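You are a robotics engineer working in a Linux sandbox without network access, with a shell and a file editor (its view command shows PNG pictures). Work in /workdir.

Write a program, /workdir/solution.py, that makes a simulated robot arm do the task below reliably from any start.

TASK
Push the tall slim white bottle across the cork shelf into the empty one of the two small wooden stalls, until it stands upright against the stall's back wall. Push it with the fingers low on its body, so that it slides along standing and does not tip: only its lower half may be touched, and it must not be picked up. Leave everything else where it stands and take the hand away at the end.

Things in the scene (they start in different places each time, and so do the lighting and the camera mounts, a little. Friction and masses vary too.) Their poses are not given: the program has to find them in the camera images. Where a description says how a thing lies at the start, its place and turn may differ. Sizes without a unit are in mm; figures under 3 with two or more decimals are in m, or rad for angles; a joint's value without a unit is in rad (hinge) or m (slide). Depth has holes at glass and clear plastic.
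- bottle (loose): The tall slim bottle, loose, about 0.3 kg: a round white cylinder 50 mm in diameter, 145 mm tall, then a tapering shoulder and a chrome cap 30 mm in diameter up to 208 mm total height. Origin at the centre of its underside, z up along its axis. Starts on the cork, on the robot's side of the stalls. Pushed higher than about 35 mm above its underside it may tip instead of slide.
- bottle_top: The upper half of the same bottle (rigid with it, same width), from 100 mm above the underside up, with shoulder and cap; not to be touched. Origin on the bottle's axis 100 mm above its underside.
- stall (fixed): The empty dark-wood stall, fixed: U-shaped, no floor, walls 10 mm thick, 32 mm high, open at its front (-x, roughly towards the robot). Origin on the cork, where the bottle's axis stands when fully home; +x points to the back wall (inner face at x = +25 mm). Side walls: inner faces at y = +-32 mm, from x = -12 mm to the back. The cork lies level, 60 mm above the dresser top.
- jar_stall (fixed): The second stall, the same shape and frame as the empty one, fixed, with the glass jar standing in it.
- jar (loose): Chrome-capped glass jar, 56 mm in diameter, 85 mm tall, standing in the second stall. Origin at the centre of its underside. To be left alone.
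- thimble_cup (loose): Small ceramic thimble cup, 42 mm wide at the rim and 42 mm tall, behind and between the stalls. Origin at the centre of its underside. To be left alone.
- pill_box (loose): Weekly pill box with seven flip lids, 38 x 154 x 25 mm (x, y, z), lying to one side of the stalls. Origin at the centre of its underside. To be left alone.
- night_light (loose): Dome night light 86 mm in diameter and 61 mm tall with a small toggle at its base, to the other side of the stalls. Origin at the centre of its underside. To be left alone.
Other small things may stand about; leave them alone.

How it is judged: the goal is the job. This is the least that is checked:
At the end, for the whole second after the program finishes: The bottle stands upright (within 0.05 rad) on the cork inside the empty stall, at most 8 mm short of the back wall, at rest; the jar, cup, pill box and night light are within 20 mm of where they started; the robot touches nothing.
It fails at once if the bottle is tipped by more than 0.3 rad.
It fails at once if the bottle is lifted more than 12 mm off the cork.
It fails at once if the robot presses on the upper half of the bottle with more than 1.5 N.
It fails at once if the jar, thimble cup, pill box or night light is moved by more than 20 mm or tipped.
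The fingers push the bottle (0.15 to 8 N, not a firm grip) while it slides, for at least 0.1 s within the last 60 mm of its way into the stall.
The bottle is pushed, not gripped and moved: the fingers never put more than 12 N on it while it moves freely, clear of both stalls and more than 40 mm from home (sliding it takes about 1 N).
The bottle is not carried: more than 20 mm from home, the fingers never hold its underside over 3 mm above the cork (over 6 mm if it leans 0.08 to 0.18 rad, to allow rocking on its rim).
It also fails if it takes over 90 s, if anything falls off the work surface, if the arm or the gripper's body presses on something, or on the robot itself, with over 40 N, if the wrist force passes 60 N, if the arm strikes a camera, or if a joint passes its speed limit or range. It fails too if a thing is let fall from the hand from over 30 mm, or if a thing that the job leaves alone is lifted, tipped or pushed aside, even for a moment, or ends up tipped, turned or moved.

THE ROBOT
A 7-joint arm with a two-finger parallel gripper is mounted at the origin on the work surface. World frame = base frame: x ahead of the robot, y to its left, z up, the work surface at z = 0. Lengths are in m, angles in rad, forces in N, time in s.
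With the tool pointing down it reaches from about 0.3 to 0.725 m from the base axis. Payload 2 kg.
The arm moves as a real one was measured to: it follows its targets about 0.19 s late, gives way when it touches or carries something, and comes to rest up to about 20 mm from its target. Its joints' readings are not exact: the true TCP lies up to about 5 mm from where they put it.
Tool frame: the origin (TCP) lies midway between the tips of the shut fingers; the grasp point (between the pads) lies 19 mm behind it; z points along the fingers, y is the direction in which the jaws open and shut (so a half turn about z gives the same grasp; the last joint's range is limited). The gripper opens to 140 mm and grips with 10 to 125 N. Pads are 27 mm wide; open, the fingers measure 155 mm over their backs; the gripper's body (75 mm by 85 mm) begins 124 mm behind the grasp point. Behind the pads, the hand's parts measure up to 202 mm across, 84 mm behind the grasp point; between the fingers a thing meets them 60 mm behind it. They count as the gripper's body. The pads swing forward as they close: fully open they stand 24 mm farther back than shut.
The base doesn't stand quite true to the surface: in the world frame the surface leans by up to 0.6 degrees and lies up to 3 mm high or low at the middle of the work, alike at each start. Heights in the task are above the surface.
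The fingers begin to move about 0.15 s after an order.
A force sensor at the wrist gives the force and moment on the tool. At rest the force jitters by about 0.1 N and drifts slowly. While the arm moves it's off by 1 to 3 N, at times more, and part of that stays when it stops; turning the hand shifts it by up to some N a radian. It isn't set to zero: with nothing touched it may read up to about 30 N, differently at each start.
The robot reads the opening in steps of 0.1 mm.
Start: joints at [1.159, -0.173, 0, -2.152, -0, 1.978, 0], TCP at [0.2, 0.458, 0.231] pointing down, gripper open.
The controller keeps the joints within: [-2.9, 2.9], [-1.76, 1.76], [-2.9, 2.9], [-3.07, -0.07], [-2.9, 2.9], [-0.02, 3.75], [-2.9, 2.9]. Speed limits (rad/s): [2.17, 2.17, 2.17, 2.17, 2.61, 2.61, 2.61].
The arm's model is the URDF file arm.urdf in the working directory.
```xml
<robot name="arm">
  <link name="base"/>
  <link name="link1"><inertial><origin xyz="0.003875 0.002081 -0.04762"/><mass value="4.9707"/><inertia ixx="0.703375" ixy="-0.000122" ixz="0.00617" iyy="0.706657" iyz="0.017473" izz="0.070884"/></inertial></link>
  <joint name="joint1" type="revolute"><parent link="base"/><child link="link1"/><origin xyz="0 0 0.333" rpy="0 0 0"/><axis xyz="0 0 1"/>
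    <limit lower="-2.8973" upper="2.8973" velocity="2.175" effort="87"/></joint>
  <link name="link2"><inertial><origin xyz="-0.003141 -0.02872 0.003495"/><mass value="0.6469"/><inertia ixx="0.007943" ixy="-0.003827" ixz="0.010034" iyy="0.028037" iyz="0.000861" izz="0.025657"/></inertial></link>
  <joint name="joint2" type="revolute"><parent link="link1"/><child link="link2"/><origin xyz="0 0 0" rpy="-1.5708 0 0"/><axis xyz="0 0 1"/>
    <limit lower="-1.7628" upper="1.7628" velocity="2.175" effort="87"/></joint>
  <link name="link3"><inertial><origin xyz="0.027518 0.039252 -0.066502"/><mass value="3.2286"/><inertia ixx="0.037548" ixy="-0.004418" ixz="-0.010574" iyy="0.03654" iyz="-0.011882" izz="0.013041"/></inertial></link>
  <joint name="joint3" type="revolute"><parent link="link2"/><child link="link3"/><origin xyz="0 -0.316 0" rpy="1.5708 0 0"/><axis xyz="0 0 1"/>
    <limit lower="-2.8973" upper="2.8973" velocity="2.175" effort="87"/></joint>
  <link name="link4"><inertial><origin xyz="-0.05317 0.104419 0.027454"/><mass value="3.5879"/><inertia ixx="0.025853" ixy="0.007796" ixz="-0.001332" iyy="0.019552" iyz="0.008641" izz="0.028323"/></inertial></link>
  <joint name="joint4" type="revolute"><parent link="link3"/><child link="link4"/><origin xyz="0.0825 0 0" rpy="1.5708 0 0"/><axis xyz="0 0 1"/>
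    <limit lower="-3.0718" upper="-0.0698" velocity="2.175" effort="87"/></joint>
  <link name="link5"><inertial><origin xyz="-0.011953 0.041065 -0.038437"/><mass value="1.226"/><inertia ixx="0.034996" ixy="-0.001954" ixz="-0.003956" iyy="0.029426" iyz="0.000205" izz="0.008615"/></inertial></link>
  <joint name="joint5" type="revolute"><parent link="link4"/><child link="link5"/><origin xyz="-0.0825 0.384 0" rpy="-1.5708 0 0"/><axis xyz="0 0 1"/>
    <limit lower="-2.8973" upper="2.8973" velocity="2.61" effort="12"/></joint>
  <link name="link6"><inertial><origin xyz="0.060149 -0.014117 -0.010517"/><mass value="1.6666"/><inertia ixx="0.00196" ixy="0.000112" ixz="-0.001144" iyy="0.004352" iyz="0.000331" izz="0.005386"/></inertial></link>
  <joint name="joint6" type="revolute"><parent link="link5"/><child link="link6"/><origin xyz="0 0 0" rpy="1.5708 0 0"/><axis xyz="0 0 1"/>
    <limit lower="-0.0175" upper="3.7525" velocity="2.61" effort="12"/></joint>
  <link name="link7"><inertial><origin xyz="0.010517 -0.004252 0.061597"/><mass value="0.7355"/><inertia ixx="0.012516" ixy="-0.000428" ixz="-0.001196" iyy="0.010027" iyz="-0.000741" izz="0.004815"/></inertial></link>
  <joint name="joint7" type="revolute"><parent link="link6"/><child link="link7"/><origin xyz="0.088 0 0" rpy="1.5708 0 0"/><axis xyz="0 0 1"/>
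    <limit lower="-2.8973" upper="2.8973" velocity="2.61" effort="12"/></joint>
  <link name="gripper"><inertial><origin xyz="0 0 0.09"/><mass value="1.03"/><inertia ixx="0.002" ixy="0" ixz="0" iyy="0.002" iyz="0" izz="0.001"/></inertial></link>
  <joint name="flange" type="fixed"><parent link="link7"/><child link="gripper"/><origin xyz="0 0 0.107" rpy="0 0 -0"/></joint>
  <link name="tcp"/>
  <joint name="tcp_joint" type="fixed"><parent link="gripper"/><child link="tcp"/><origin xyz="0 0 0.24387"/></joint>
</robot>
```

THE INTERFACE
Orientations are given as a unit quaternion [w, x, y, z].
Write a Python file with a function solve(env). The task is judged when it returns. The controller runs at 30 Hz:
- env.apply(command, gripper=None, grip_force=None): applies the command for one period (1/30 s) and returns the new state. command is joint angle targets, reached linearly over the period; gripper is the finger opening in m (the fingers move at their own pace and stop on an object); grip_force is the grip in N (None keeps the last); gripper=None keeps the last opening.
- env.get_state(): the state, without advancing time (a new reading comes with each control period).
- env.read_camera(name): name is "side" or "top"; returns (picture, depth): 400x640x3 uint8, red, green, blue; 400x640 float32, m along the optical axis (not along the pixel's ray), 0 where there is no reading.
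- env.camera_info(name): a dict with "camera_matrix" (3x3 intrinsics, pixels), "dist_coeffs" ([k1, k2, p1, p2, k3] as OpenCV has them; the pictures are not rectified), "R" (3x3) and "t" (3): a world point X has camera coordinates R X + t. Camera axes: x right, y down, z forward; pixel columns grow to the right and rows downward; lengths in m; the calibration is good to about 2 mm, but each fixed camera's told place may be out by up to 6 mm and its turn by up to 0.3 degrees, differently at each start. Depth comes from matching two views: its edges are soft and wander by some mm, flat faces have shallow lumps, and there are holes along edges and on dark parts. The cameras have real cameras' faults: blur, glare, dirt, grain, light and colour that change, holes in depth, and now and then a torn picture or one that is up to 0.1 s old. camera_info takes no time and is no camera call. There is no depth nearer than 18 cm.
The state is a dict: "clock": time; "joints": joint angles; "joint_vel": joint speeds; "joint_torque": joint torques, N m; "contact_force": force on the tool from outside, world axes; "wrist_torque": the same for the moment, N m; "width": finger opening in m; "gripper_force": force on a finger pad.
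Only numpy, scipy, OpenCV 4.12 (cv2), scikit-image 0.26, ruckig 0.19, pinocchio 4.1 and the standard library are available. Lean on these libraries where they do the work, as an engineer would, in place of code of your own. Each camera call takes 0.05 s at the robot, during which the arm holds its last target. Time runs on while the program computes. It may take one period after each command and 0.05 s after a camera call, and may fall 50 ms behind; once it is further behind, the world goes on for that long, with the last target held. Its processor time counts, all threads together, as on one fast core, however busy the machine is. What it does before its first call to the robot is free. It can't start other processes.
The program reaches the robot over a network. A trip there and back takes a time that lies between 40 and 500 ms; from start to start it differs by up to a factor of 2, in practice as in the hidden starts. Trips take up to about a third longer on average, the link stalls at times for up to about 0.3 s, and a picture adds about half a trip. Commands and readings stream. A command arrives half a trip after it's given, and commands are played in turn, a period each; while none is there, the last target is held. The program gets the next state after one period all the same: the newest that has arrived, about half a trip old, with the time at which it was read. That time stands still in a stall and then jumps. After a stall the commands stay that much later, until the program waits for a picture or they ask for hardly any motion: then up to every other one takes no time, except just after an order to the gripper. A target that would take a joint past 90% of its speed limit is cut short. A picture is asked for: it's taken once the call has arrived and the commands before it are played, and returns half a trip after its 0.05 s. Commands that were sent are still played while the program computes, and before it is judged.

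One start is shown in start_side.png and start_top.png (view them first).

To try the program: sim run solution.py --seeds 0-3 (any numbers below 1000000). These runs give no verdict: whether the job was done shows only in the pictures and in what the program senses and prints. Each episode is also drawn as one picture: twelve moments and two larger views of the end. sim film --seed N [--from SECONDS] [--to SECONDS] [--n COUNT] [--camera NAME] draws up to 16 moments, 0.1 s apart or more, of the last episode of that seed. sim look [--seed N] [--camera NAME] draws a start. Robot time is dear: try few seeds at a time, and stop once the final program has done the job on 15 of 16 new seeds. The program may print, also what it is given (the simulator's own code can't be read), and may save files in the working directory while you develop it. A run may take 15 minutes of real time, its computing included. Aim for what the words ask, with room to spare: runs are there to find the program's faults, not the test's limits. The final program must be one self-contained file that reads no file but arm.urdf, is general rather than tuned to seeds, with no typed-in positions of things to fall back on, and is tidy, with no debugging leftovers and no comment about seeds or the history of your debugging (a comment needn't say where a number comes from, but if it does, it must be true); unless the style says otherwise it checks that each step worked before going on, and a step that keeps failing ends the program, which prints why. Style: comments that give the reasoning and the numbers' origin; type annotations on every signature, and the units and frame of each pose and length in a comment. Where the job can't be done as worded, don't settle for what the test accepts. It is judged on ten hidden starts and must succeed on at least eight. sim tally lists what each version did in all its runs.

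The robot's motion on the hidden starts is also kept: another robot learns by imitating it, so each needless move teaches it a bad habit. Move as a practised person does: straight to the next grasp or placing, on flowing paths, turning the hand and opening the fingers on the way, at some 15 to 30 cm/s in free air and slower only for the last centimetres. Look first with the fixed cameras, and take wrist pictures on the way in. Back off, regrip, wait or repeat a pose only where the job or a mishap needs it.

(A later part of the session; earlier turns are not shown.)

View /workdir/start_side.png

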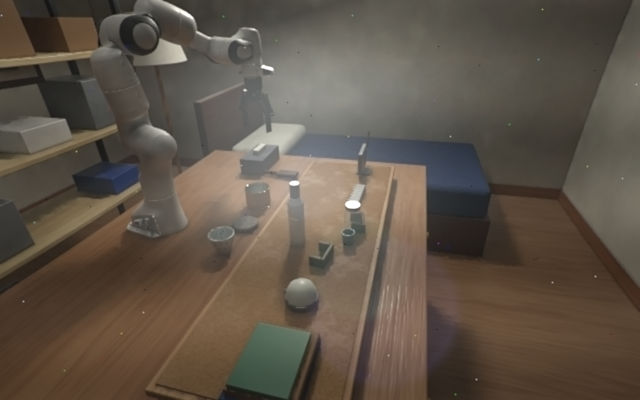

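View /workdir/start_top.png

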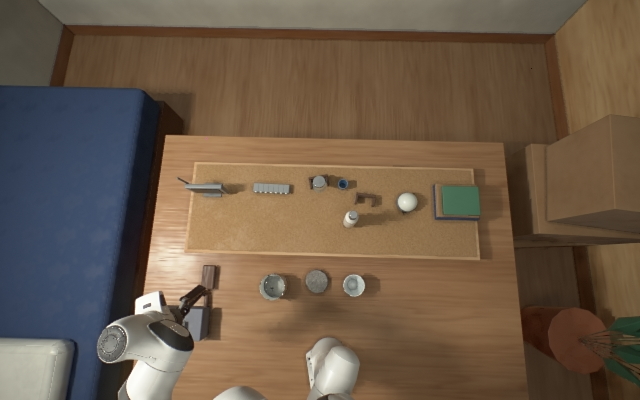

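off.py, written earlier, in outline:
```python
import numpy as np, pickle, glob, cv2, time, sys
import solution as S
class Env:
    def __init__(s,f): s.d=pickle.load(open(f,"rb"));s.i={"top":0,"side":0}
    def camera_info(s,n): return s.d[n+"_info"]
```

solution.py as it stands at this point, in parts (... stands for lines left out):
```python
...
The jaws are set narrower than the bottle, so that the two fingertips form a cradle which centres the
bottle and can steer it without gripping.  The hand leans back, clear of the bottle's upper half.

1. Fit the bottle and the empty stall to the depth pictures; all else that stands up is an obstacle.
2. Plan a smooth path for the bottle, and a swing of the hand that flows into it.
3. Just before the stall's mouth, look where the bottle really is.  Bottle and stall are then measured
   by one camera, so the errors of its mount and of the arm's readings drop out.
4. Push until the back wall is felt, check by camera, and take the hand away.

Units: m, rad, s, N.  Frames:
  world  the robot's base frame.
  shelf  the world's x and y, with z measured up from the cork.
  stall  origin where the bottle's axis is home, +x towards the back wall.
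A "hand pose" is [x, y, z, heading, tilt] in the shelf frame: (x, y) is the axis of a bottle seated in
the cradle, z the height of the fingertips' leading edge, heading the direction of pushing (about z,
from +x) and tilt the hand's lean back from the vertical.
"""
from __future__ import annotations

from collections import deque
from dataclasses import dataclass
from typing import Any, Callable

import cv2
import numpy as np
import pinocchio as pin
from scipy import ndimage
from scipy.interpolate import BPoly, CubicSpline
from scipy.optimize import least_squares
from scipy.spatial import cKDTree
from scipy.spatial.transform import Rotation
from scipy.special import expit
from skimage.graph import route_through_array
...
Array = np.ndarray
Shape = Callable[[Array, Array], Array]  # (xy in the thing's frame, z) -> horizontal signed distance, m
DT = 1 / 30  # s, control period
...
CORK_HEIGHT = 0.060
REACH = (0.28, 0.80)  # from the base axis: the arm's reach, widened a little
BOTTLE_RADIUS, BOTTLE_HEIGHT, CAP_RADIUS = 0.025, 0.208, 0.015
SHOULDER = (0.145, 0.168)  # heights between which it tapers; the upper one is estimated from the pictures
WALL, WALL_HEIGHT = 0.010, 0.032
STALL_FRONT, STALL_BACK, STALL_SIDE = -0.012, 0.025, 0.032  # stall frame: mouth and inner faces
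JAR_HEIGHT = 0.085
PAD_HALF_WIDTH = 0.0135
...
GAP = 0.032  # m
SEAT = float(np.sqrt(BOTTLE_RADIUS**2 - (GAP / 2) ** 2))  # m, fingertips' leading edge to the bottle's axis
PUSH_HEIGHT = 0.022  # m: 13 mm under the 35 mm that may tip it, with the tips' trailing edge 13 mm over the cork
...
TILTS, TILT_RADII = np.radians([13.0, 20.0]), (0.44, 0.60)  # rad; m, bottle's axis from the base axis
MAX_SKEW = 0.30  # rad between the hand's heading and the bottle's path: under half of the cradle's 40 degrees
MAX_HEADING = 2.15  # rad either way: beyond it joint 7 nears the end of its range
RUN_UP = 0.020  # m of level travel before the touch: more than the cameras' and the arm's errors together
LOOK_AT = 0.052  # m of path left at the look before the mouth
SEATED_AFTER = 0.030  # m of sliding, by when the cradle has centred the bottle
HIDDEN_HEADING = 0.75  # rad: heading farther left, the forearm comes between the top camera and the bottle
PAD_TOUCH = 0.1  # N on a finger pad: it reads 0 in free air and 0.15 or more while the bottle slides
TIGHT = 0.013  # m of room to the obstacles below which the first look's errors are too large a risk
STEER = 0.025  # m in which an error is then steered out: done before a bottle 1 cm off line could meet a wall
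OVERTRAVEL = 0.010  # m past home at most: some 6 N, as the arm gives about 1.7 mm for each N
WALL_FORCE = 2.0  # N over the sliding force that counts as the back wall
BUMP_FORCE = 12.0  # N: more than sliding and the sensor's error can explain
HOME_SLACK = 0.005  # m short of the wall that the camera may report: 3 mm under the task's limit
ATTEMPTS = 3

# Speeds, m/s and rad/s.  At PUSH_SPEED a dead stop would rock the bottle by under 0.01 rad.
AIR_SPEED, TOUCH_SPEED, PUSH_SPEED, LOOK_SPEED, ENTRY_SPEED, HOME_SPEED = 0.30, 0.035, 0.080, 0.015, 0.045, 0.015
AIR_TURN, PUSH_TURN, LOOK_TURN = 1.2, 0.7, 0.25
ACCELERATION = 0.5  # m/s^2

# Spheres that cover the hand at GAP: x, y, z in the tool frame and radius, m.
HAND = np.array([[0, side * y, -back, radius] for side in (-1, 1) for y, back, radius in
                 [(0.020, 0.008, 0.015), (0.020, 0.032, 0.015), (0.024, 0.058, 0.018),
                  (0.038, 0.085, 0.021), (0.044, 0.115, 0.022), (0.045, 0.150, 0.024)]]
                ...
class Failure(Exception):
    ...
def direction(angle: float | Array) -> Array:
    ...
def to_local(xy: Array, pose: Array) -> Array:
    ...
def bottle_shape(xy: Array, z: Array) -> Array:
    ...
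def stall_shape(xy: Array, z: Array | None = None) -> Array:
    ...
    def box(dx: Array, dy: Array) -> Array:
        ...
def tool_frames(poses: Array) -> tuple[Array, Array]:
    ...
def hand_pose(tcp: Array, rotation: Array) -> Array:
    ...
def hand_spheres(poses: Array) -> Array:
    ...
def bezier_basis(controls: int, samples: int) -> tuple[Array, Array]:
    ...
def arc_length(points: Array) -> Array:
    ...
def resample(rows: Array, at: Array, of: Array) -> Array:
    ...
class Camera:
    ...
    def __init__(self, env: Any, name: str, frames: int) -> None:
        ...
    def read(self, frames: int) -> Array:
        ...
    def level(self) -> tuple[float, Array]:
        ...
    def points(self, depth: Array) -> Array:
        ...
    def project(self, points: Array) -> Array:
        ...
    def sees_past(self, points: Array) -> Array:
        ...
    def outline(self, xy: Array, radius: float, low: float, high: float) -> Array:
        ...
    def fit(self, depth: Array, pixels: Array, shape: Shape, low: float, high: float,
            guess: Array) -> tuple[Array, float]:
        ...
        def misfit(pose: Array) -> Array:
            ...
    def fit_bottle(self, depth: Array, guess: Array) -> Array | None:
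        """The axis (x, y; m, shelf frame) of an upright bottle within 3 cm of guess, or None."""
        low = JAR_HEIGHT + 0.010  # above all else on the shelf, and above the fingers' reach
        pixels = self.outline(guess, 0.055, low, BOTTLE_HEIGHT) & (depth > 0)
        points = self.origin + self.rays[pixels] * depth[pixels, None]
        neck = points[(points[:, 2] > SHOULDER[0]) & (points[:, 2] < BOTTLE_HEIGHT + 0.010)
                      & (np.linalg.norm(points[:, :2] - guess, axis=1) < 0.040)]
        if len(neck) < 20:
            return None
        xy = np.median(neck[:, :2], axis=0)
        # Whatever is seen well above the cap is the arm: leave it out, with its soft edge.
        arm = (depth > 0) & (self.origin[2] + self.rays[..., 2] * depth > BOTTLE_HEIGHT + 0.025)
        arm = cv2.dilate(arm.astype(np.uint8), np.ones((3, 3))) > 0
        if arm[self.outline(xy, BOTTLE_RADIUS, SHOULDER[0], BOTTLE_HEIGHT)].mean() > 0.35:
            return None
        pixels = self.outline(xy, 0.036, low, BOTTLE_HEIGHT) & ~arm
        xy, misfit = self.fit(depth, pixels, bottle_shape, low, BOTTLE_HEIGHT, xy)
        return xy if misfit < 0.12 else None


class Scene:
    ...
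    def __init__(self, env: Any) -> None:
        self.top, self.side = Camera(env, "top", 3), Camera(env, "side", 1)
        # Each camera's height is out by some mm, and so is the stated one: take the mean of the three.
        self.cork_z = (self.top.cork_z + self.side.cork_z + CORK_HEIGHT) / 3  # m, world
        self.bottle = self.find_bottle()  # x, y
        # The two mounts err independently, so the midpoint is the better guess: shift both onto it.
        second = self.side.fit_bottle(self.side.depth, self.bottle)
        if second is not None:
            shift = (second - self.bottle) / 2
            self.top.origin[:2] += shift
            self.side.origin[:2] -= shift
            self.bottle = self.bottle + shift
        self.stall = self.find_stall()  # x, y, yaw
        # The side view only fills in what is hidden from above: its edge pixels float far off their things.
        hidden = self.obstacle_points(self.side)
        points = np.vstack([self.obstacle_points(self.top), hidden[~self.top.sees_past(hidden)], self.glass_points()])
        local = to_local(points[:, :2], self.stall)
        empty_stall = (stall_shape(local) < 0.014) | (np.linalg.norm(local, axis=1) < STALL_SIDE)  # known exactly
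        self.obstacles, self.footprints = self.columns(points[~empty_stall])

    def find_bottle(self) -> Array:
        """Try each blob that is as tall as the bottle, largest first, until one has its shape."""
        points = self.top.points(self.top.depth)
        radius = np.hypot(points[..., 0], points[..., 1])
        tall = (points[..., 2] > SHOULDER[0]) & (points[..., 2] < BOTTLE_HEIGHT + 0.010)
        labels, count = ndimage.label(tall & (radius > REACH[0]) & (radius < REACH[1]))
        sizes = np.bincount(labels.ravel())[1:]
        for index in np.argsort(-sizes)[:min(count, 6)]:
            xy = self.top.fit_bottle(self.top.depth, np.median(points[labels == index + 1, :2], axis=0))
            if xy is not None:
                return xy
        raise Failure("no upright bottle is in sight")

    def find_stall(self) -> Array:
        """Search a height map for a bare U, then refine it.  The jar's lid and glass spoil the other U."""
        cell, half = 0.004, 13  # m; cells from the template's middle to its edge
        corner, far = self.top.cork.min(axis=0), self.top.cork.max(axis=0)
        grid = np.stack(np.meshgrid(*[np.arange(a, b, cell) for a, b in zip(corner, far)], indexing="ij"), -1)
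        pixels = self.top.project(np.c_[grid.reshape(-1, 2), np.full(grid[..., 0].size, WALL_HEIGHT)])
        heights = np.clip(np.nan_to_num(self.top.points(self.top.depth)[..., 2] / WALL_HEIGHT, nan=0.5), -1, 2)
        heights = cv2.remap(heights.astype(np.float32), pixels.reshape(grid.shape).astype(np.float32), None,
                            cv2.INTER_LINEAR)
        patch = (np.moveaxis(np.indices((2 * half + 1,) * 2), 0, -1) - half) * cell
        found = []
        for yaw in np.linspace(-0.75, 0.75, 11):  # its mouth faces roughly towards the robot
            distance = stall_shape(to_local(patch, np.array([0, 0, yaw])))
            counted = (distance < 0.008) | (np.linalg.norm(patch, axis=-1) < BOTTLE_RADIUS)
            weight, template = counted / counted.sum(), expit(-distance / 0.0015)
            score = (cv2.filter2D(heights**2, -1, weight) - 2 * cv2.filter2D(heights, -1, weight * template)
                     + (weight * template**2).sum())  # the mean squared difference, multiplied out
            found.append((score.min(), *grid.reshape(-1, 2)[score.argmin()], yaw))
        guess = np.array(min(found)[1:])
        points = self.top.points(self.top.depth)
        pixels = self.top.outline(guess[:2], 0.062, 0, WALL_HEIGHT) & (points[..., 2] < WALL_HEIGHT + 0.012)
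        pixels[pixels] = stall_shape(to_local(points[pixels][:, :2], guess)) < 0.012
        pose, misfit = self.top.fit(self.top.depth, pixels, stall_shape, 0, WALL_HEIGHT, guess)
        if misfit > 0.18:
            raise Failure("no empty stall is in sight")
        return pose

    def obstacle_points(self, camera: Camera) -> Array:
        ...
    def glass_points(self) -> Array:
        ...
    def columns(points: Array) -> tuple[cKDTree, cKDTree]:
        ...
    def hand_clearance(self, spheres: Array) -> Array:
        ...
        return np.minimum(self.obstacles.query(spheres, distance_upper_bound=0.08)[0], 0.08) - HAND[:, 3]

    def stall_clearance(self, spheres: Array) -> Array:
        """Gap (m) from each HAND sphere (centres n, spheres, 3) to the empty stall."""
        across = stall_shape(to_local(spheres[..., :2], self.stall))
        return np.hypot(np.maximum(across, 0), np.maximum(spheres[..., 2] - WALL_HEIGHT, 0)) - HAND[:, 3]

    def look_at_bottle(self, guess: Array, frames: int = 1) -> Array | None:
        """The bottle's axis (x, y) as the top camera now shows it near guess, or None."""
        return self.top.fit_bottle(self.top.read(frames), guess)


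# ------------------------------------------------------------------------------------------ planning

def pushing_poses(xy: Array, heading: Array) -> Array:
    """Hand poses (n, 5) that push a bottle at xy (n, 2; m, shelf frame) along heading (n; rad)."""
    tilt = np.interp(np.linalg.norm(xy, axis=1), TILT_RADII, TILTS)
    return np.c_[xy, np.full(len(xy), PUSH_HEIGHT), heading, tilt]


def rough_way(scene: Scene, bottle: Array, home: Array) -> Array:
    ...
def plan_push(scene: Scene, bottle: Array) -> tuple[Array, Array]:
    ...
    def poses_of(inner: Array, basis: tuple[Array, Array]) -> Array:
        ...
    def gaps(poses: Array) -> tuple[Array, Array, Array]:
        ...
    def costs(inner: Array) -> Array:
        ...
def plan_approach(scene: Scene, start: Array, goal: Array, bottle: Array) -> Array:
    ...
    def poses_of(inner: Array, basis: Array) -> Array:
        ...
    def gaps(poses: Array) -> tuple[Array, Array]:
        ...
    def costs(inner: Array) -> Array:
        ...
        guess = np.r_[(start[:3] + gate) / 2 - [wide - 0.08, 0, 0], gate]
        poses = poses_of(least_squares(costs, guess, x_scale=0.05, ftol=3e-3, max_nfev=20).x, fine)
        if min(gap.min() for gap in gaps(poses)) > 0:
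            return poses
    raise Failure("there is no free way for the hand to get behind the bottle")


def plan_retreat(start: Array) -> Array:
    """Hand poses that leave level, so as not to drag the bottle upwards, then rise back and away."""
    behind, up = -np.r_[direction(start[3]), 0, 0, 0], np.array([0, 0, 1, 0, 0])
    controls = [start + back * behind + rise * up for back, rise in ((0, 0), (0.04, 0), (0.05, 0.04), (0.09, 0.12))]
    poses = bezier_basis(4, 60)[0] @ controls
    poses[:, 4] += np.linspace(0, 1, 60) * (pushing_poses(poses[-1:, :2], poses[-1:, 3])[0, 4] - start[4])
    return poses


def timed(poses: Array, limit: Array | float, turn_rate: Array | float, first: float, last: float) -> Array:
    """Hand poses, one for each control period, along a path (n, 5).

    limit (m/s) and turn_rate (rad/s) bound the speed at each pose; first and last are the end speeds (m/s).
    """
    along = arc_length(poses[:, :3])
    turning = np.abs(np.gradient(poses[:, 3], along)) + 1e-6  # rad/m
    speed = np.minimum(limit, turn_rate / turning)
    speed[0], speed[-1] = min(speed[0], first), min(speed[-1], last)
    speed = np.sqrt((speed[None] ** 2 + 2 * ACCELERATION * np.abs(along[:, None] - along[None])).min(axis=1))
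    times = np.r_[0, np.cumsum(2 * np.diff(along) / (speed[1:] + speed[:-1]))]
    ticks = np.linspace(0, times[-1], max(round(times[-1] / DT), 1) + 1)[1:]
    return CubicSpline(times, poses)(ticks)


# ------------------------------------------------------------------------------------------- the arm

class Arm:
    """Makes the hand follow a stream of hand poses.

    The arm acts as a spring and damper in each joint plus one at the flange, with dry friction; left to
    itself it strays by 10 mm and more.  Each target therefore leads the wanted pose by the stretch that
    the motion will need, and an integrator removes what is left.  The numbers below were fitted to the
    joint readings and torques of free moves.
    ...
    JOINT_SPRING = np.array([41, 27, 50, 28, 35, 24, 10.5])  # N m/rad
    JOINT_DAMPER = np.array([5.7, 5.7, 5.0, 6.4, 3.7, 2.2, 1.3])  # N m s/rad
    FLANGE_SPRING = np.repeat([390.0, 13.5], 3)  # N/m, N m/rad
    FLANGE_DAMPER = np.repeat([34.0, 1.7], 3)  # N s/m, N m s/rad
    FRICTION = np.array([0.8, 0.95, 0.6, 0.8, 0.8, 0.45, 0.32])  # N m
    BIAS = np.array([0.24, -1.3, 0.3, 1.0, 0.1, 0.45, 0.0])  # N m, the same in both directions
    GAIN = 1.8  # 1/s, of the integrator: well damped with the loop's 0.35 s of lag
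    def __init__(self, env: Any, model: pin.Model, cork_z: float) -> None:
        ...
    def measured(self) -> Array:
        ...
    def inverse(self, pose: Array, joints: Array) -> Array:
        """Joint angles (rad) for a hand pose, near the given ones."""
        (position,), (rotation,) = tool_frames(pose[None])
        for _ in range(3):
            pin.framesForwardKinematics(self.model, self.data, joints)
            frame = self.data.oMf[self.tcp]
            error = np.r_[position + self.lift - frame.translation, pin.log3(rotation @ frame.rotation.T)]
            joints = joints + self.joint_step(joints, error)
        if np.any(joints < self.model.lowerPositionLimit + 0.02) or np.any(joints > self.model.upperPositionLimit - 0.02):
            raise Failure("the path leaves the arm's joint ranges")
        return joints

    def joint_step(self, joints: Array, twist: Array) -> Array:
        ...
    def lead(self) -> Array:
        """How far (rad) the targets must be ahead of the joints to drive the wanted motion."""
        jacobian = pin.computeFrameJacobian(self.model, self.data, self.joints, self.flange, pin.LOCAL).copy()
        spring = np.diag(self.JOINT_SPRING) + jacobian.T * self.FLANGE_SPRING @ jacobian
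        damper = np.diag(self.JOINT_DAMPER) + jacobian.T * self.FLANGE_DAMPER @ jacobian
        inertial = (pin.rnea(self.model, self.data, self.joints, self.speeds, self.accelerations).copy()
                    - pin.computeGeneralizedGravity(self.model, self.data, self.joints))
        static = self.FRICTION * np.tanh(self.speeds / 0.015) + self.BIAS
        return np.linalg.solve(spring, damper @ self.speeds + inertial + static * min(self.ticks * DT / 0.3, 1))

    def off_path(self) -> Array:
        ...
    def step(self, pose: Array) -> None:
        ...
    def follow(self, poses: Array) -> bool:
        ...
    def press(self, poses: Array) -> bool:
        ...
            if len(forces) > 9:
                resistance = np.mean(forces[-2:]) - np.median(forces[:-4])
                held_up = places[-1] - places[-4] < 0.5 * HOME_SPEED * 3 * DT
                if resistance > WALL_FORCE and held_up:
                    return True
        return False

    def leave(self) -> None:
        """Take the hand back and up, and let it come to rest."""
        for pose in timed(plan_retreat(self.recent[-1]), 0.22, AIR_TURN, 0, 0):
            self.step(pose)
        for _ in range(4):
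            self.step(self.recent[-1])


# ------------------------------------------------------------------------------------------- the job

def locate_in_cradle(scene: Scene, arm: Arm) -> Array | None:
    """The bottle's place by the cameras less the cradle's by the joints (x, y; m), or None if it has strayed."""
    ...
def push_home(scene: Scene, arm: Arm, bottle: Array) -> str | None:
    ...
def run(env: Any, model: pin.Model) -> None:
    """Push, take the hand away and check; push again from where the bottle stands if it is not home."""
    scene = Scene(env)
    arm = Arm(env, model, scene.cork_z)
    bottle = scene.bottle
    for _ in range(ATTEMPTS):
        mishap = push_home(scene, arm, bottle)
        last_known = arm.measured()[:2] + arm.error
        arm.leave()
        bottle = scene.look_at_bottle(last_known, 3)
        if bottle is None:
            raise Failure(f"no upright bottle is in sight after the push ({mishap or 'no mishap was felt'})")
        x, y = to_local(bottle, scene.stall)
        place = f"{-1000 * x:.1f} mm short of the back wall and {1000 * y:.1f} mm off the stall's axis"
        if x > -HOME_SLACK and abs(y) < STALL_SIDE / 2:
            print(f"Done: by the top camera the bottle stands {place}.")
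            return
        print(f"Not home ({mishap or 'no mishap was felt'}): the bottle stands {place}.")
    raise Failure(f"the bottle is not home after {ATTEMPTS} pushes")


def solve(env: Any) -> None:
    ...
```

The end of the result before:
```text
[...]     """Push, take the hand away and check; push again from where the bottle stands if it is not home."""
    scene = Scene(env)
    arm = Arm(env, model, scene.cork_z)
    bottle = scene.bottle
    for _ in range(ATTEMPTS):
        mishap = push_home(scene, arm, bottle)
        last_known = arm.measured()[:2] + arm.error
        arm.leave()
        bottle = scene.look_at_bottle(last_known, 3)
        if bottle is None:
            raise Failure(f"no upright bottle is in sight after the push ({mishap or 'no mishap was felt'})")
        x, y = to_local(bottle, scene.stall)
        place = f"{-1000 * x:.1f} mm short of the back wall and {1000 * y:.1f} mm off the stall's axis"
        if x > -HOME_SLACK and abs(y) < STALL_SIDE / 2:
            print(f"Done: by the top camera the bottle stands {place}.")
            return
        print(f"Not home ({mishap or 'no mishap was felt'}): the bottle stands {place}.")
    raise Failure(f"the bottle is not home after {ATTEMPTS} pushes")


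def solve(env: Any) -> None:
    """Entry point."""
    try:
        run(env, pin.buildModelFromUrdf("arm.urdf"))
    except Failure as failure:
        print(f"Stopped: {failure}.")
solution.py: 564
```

```bash
cd /workdir; python3 - <<'E'
s=open("solution.py").read()
def R(a,b):
    global s
    assert a in s,a
    s=s.replace(a,b)
R("from dataclasses import dataclass\n","")
R("4. Push until the back wall is felt, check by camera, and take the hand away.","4. Push until the back wall is felt, take the hand away, and check by camera.")
R("""The numbers below were fitted to the
    joint readings and torques of free moves.""","""The numbers below were fitted to the
    joint readings and torques of free moves, but for joint 3's damping and bias, which are estimates.""")
R("""        if np.any(joints < self.model.lowerPositionLimit + 0.02) or np.any(joints > self.model.upperPositionLimit - 0.02):
""","""        if np.minimum(joints - self.model.lowerPositionLimit, self.model.upperPositionLimit - joints).min() < 0.02:
""")
R("""        return np.linalg.solve(spring, damper @ self.speeds + inertial + static * min(self.ticks * DT / 0.3, 1))""",
"""        static *= min(self.ticks * DT / 0.3, 1)  # faded in over 0.3 s, so that the arm does not start with a jerk
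        return np.linalg.solve(spring, damper @ self.speeds + inertial + static)""")
R("AIR_TURN, PUSH_TURN, LOOK_TURN = 1.2, 0.7, 0.25","LEAVE_SPEED = 0.22\nAIR_TURN, PUSH_TURN, LOOK_TURN = 1.2, 0.7, 0.25")
R(s[s.index("def plan_retreat"):s.index("def timed")],'''def plan_retreat(scene: Scene, start: Array) -> Array:
    """Hand poses from start that leave level, so as not to drag the bottle upwards, then rise back and away."""
    behind, up = -np.r_[direction(start[3]), 0, 0, 0], np.array([0, 0, 1, 0, 0])
    for level in (0.040, 0.015):  # m; the steeper way out if something stands close behind the hand
        steps = ((0, 0), (level, 0), (level + 0.01, 0.04), (level + 0.05, 0.12))  # m, back and up
        poses = bezier_basis(4, 60)[0] @ [start + back * behind + rise * up for back, rise in steps]
        poses[:, 4] += np.linspace(0, 1, 60) * (pushing_poses(poses[-1:, :2], poses[-1:, 3])[0, 4] - start[4])
        if scene.hand_clearance(hand_spheres(poses)).min() > 0.008:
            break
    return poses


''')
R('''    def leave(self) -> None:
        """Take the hand back and up, and let it come to rest."""
        for pose in timed(plan_retreat(self.recent[-1]), 0.22, AIR_TURN, 0, 0):
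            self.step(pose)
        for _ in range(4):
            self.step(self.recent[-1])
''','''    def leave(self, poses: Array) -> None:
        """Run through hand poses that lead away from a contact, whatever the force, and come to rest."""
        for pose in [*poses, *[poses[-1]] * 4]:
            self.step(pose)
''')
R("""        last_known = arm.measured()[:2] + arm.error
        arm.leave()
        bottle = scene.look_at_bottle(last_known, 3)
        if bottle is None:
            raise Failure(f"no upright bottle is in sight after the push ({mishap or 'no mishap was felt'})")
""","""        if mishap:
            print(f"During the push {mishap}.")
        cradle = arm.measured()[:2] + arm.error
        arm.leave(timed(plan_retreat(scene, arm.recent[-1]), LEAVE_SPEED, AIR_TURN, 0, 0))
        bottle = scene.look_at_bottle(cradle)
""")
R("""f"Not home ({mishap or 'no mishap was felt'}): the""",'f"Not home: the')
R(s[s.index("    def look_at_bottle"):s.index("\n\n# ------------------------------------------------------------------------------------------ planning")],
'''    def look_at_bottle(self, guess: Array) -> Array:
        """The bottle's axis (x, y) as the top camera now shows it: near guess (x, y), or else anywhere."""
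        depth = self.top.read(3)
        xy = self.top.fit_bottle(depth, guess)
        return self.find_bottle(depth) if xy is None else xy
''')
R("self.find_bottle()  #","self.find_bottle(self.top.depth)  #")
R('''    def find_bottle(self) -> Array:
        """Try each blob that is as tall as the bottle, largest first, until one has its shape."""
        points = self.top.points(self.top.depth)''','''    def find_bottle(self, depth: Array) -> Array:
        """The bottle's axis (x, y) in a top depth picture: the largest blob with its height and shape."""
        points = self.top.points(depth)''')
R("self.top.fit_bottle(self.top.depth, np.median","self.top.fit_bottle(depth, np.median")
R('''"""Search a height map for a bare U, then refine it.  The jar's lid and glass spoil the other U."""''',
  '''"""The empty stall's x, y and yaw: the best bare U in a height map.  The jar spoils the other U."""''')
R("""        heights = np.clip(np.nan_to_num(self.top.points(self.top.depth)[..., 2] / WALL_HEIGHT, nan=0.5), -1, 2)
""","""        points = self.top.points(self.top.depth)
        points[self.top.outline(self.bottle, BOTTLE_RADIUS + 0.004, 0, BOTTLE_HEIGHT)] = np.nan  # it may hide a wall
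        heights = np.clip(np.nan_to_num(points[..., 2] / WALL_HEIGHT, nan=0.5), -1, 2)  # unseen counts as undecided
""")
R("""        guess = np.array(min(found)[1:])
        points = self.top.points(self.top.depth)
""","""        guess = np.array(min(found)[1:])
""")
R("        if misfit > 0.18:\n","        if misfit > 0.18:  # about twice that of a good fit\n")
R("return xy if misfit < 0.12 else None","return xy if misfit < 0.12 else None  # twice that of a good fit")
R("BOTTLE_HEIGHT)].mean() > 0.35:\n","BOTTLE_HEIGHT)].mean() > 0.35:  # too much is hidden\n")
open("solution.py","w").write(s)
E
awk 'length>120{print FILENAME": "FNR}' solution.py; sed -n '/^class Scene/,/^def plan_approach/p' solution.py
cat > chk.py <<'E'
from off import *
for f in fs:
    sc=S.Scene(Env(f));P,r=S.plan_push(sc,sc.bottle);T=S.plan_retreat(sc,P[-1]);print(f[5:8],sc.stall*[1e3,1e3,57.3],"%.0f %.0f"%(r.min()*1e3,sc.hand_clearance(S.hand_spheres(T)).min()*1e3),end=" | ")
E
python3 chk.py
cat solution.py > fault.py; cat >> fault.py <<'E'

_ph=push_home;_n=[0]
def push_home(scene,arm,bottle):
    _n[0]+=1
    if _n[0]>1: return _ph(scene,arm,bottle)
    true=scene.stall.copy()
    k=true[1]>0
    scene.stall[:2]+= -0.022*direction(true[2]) if k else 0.020*direction(true[2]+np.pi/2)
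    print("injected:","stop short" if k else "20 mm off line")
    r=_ph(scene,arm,bottle);scene.stall[:]=true;return r
E
sim run fault.py --seeds 2-3
```

```text
class Scene:
    """What the cameras show at the start.  All places are in m in the shelf frame."""

    def __init__(self, env: Any) -> None:
        self.top, self.side = Camera(env, "top", 3), Camera(env, "side", 1)
        # Each camera's height is out by some mm, and so is the stated one: take the mean of the three.
        self.cork_z = (self.top.cork_z + self.side.cork_z + CORK_HEIGHT) / 3  # m, world
        self.bottle = self.find_bottle(self.top.depth)  # x, y
        # The two mounts err independently, so the midpoint is the better guess: shift both onto it.
        second = self.side.fit_bottle(self.side.depth, self.bottle)
        if second is not None:
            shift = (second - self.bottle) / 2
            self.top.origin[:2] += shift
            self.side.origin[:2] -= shift
            self.bottle = self.bottle + shift
        self.stall = self.find_stall()  # x, y, yaw
        # The side view only fills in what is hidden from above: its edge pixels float far off their things.
        hidden = self.obstacle_points(self.side)
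        points = np.vstack([self.obstacle_points(self.top), hidden[~self.top.sees_past(hidden)], self.glass_points()])
        local = to_local(points[:, :2], self.stall)
        empty_stall = (stall_shape(local) < 0.014) | (np.linalg.norm(local, axis=1) < STALL_SIDE)  # known exactly
        self.obstacles, self.footprints = self.columns(points[~empty_stall])

    def find_bottle(self, depth: Array) -> Array:
        """The bottle's axis (x, y) in a top depth picture: the largest blob with its height and shape."""
        points = self.top.points(depth)
        radius = np.hypot(points[..., 0], points[..., 1])
        tall = (points[..., 2] > SHOULDER[0]) & (points[..., 2] < BOTTLE_HEIGHT + 0.010)
        labels, count = ndimage.label(tall & (radius > REACH[0]) & (radius < REACH[1]))
        sizes = np.bincount(labels.ravel())[1:]
        for index in np.argsort(-sizes)[:min(count, 6)]:
            xy = self.top.fit_bottle(depth, np.median(points[labels == index + 1, :2], axis=0))
            if xy is not None:
                return xy
        raise Failure("no upright bottle is in sight")

    def find_stall(self) -> Array:
        """The empty stall's x, y and yaw: the best bare U in a height map.  The jar spoils the other U."""
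        cell, half = 0.004, 13  # m; cells from the template's middle to its edge
        corner, far = self.top.cork.min(axis=0), self.top.cork.max(axis=0)
        grid = np.stack(np.meshgrid(*[np.arange(a, b, cell) for a, b in zip(corner, far)], indexing="ij"), -1)
        pixels = self.top.project(np.c_[grid.reshape(-1, 2), np.full(grid[..., 0].size, WALL_HEIGHT)])
        points = self.top.points(self.top.depth)
        points[self.top.outline(self.bottle, BOTTLE_RADIUS + 0.004, 0, BOTTLE_HEIGHT)] = np.nan  # it may hide a wall
        heights = np.clip(np.nan_to_num(points[..., 2] / WALL_HEIGHT, nan=0.5), -1, 2)  # unseen counts as undecided
        heights = cv2.remap(heights.astype(np.float32), pixels.reshape(grid.shape).astype(np.float32), None,
                            cv2.INTER_LINEAR)
        patch = (np.moveaxis(np.indices((2 * half + 1,) * 2), 0, -1) - half) * cell
        found = []
        for yaw in np.linspace(-0.75, 0.75, 11):  # its mouth faces roughly towards the robot
            distance = stall_shape(to_local(patch, np.array([0, 0, yaw])))
            counted = (distance < 0.008) | (np.linalg.norm(patch, axis=-1) < BOTTLE_RADIUS)
            weight, template = counted / counted.sum(), expit(-distance / 0.0015)
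            score = (cv2.filter2D(heights**2, -1, weight) - 2 * cv2.filter2D(heights, -1, weight * template)
                     + (weight * template**2).sum())  # the mean squared difference, multiplied out
            found.append((score.min(), *grid.reshape(-1, 2)[score.argmin()], yaw))
        guess = np.array(min(found)[1:])
        pixels = self.top.outline(guess[:2], 0.062, 0, WALL_HEIGHT) & (points[..., 2] < WALL_HEIGHT + 0.012)
        pixels[pixels] = stall_shape(to_local(points[pixels][:, :2], guess)) < 0.012
        pose, misfit = self.top.fit(self.top.depth, pixels, stall_shape, 0, WALL_HEIGHT, guess)
        if misfit > 0.18:  # about twice that of a good fit
            raise Failure("no empty stall is in sight")
        return pose

    def obstacle_points(self, camera: Camera) -> Array:
        """Points (n, 3) on all that stands higher than the cork, but for the bottle and the robot."""
        points = camera.points(camera.depth)
        # Pixels on a depth edge float between the near and the far thing; 5 cm is more than any slope gives.
        step = cv2.morphologyEx(cv2.medianBlur(camera.depth, 3), cv2.MORPH_GRADIENT, np.ones((3, 3)))
        radius = np.hypot(points[..., 0], points[..., 1])
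        keep = ((points[..., 2] > 0.014) & (points[..., 2] < SHOULDER[0]) & (radius > 0.2) & (radius < REACH[1])
                & (step < 0.05) & ~camera.outline(self.bottle, BOTTLE_RADIUS + 0.008, 0, BOTTLE_HEIGHT))
        return points[ndimage.binary_opening(keep, np.ones((2, 2)))]  # lone pixels are noise

    def glass_points(self) -> Array:
        """Points (n, 3) for the broad holes in the top view, which are glass or clear plastic."""
        holes = cv2.morphologyEx((self.top.depth == 0).astype(np.uint8), cv2.MORPH_OPEN, np.ones((3, 3))) > 0
        rays = self.top.rays[holes & ~self.top.outline(self.bottle, BOTTLE_RADIUS + 0.012, 0, BOTTLE_HEIGHT)]
        # Put at half a wall's height, about that of the jar's foot and the pill box's lids.
        points = self.top.origin + rays * (WALL_HEIGHT / 2 - self.top.origin[2]) / rays[:, 2:]
        points[:, 2] = WALL_HEIGHT
        return points[cKDTree(self.top.cork).query(points[:, :2], distance_upper_bound=0.04)[0] < 0.04]  # on the shelf

    @staticmethod
    def columns(points: Array) -> tuple[cKDTree, cKDTree]:
        """Search trees of the obstacles, filled in down to the cork, and of their footprints."""
        cell = 0.003  # m
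        solid = np.vstack([points * [1, 1, share] for share in (1, 0.75, 0.5, 0.25)])
        return (cKDTree(np.unique(np.round(solid / cell), axis=0) * cell),
                cKDTree(np.unique(np.round(points[:, :2] / cell), axis=0) * cell))

    def hand_clearance(self, spheres: Array) -> Array:
        """Gap (m) from each HAND sphere (centres n, spheres, 3) to the obstacles, up to about 3 cm."""
        return np.minimum(self.obstacles.query(spheres, distance_upper_bound=0.08)[0], 0.08) - HAND[:, 3]

    def stall_clearance(self, spheres: Array) -> Array:
        """Gap (m) from each HAND sphere (centres n, spheres, 3) to the empty stall."""
        across = stall_shape(to_local(spheres[..., :2], self.stall))
        return np.hypot(np.maximum(across, 0), np.maximum(spheres[..., 2] - WALL_HEIGHT, 0)) - HAND[:, 3]

    def look_at_bottle(self, guess: Array) -> Array:
        """The bottle's axis (x, y) as the top camera now shows it: near guess (x, y), or else anywhere."""
        depth = self.top.read(3)
        xy = self.top.fit_bottle(depth, guess)
        return self.find_bottle(depth) if xy is None else xy


# ------------------------------------------------------------------------------------------ planning

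def pushing_poses(xy: Array, heading: Array) -> Array:
    """Hand poses (n, 5) that push a bottle at xy (n, 2; m, shelf frame) along heading (n; rad)."""
    tilt = np.interp(np.linalg.norm(xy, axis=1), TILT_RADII, TILTS)
    return np.c_[xy, np.full(len(xy), PUSH_HEIGHT), heading, tilt]


def rough_way(scene: Scene, bottle: Array, home: Array) -> Array:
    """Points (n, 2) from bottle to home (all m, shelf frame), by a grid search: which side to pass things on."""
    cell = 0.004  # m
    corner = np.minimum(bottle, home) - 0.12  # m: room to go round the largest thing
    shape = np.ceil((np.abs(bottle - home) + 0.24) / cell).astype(int)
    grid = corner + np.moveaxis(np.indices(shape), 0, -1) * cell
    gap = np.minimum(scene.footprints.query(grid, distance_upper_bound=0.08)[0],
                     stall_shape(to_local(grid, scene.stall))) - BOTTLE_RADIUS
    cost = 1 + (np.maximum(0.030 - gap, 0) / 0.012) ** 2 + 1000 * (gap < 0)
    ends = np.round((np.array([bottle, home]) - corner) / cell).astype(int)
    cells, _ = route_through_array(cost, *ends)
    return np.vstack([bottle, corner + np.array(cells)[1:-1] * cell, home])


def plan_push(scene: Scene, bottle: Array) -> tuple[Array, Array]:
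    """Hand poses from the run-up behind the bottle (x, y; m, shelf frame) to home, and the room (m) at each.

    The bottle's path is a Bezier curve.  It is short, turns gently, keeps bottle and hand off the obstacles,
    and ends along the stall's axis as far as they allow.  The hand faces along it, skewed only where its
    knuckles need the room.  The unknowns are the four inner control points and the skew at the first three.
    """
    start, target = to_local(bottle, scene.stall), scene.stall.copy()
    if start[0] > STALL_FRONT - 0.005 and abs(start[1]) < STALL_SIDE / 2:  # already between the walls: straight on
        target[:2] += start[1] * direction(target[2] + np.pi / 2)
    home = target[:2]
    straight = min(0.050, 0.55 * float(np.linalg.norm(start)))  # m at the end that should lie along the axis
    coarse, fine = bezier_basis(6, 32), bezier_basis(6, 192)

    def poses_of(inner: Array, basis: tuple[Array, Array]) -> Array:
        controls = np.vstack([bottle, inner[:8].reshape(4, 2), home])
        xy, tangent = basis[0] @ controls, basis[1] @ controls
        heading = np.unwrap(np.arctan2(tangent[::-1, 1], tangent[::-1, 0]))[::-1]
        run_up = bottle - np.linspace(RUN_UP, 0, len(xy) // 16, endpoint=False)[:, None] * direction(heading[0])
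        heading = heading + basis[0][:, :3] @ (MAX_SKEW * np.tanh(inner[8:]))
        return pushing_poses(np.vstack([run_up, xy]), np.r_[np.full(len(run_up), heading[0]), heading])

    def gaps(poses: Array) -> tuple[Array, Array, Array]:
        spheres, sliding = hand_spheres(poses), poses[:, :2].copy()
        sliding[:len(poses) // 17] = bottle  # it stands still during the run-up
        return (scene.footprints.query(sliding)[0] - BOTTLE_RADIUS, scene.hand_clearance(spheres).min(axis=1),
                scene.stall_clearance(spheres).min(axis=1))

    def costs(inner: Array) -> Array:
        poses = poses_of(inner, coarse)
        moves = np.diff(poses[:, 0] + 1j * poses[:, 1])  # m, as complex numbers
        step = np.abs(moves) + 1e-5
        local = to_local(poses[:, :2], target)
        lining_up = expit((straight - np.linalg.norm(local, axis=1)) / 0.006)
        wall_room = np.interp(-local[:, 0], (0.012, 0.040), (0.0, 0.012))  # m; inside there are only 7 mm
        bottle_gap, hand_gap, hand_to_stall = gaps(poses)
        return np.r_[25 * step,  # short, and evenly sampled
                     0.05 * np.angle(moves[1:] * moves[:-1].conj()) / np.sqrt(step[1:]),  # bending energy
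                     0.4 * inner[8:],
                     2 * np.maximum(np.abs(poses[:, 3]) - MAX_HEADING + 0.2, 0),
                     25 * lining_up * local[:, 1],
                     0.5 * lining_up * (poses[:, 3] - scene.stall[2]),
                     100 * np.maximum(wall_room + BOTTLE_RADIUS - stall_shape(local), 0),
                     80 * np.maximum(0.018 - bottle_gap, 0),  # m: room for the errors of the first look
                     80 * np.maximum(0.015 - hand_gap, 0),
                     80 * np.maximum(0.004 - hand_to_stall, 0)]

    way = rough_way(scene, bottle, home)
    along = arc_length(way)
    way = resample(way, np.linspace(0, along[-1], 32), along) - coarse[0][:, [0, -1]] @ [bottle, home]
    guess = np.r_[np.linalg.lstsq(coarse[0][:, 1:-1], way, rcond=None)[0].ravel(), np.zeros(3)]
    best = least_squares(costs, guess, x_scale=[0.02] * 8 + [0.5] * 3, ftol=1e-3, max_nfev=40)
    poses = poses_of(best.x, fine)
    room = np.minimum(*gaps(poses)[:2])
    if room.min() < 0 or np.abs(poses[:, 3]).max() > MAX_HEADING:
        raise Failure("there is no free way from the bottle to the stall")
    return poses, room


def plan_approach(scene: Scene, start: Array, goal: Array, bottle: Array) -> Array:
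c0_ [679.6 149.9  -7.1] 32 32 | c1_ [674.3 108.8 -10.2] 11 11 | c2_ [706.9 -85.   -1.3] 32 32 | c3_ [ 625.2 -102.3    9.5] 15 32 | c4_ [ 673.7 -109.    -5.6] 32 32 | c5_ [677.7  64.2  -8.5] 32 32 | c6_ [676.4 149.6   5.7] 32 32 | c7_ [662.8 151.1  -1.7] 32 32 | c8_ [651.1 -50.4  -4.7] 32 32 | c9_ [649.9 -34.9   4.3] 32 32 | c10 [ 690.3 -122.7   -9.1] 32 32 | c11 [683.3 -96.7  -4.6] 32 32 | c12 [656.3  97.   -8.8] 32 32 | c13 [694.6  69.5 -10.1] 15 32 | c14 [647.4 -62.6   6.3] 13 32 | c15 [629.  -76.6  -1.9] 32 32 | c16 [688.1 111.3  -4.8] 32 32 | c17 [660.8  88.  -11.3] 32 32 | c18 [ 677.7 -137.6   -9.8] 32 32 | c19 [ 658.5 -112.9   -9.5] 31 32 | c20 [653.6 132.2 -10.6] 15 32 | c21 [ 653.  -119.9   -2. ] 32 32 | c22 [691.3 -72.9   4.4] 32 32 | c23 [667.1  94.9  -9.5] 32 32 | seed 2: ran (17.42 s, 0.41 s of it while the program computed)
  peaks (forces smoothed over 0.04 s; joint_speed as a share of its limit): {'wrist_N': 3.6, 'joint_speed': 0.64}
  printed:
    injected: stop short
    During the push the back wall was not felt.
    Not home: the bottle stands 9.1 mm short of the back wall and 0.6 mm off the stall's axis.
    Done: by the top camera the bottle stands -0.4 mm short of the back wall and 1.1 mm off the stall's axis.
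seed 3: ran (17.39 s, 0.49 s of it while the program computed)
  peaks (forces smoothed over 0.04 s; joint_speed as a share of its limit): {'wrist_N': 13.57, 'joint_speed': 0.65}
  printed:
    injected: 20 mm off line
    Not home: the bottle stands 30.2 mm short of the back wall and 15.0 mm off the stall's axis.
    Done: by the top camera the bottle stands 0.2 mm short of the back wall and -2.7 mm off the stall's axis.
seed 2 drawn, picture: /workdir/pics/film_48_2.png
seed 3 drawn, picture: /workdir/pics/film_48_3.png
2 run
```

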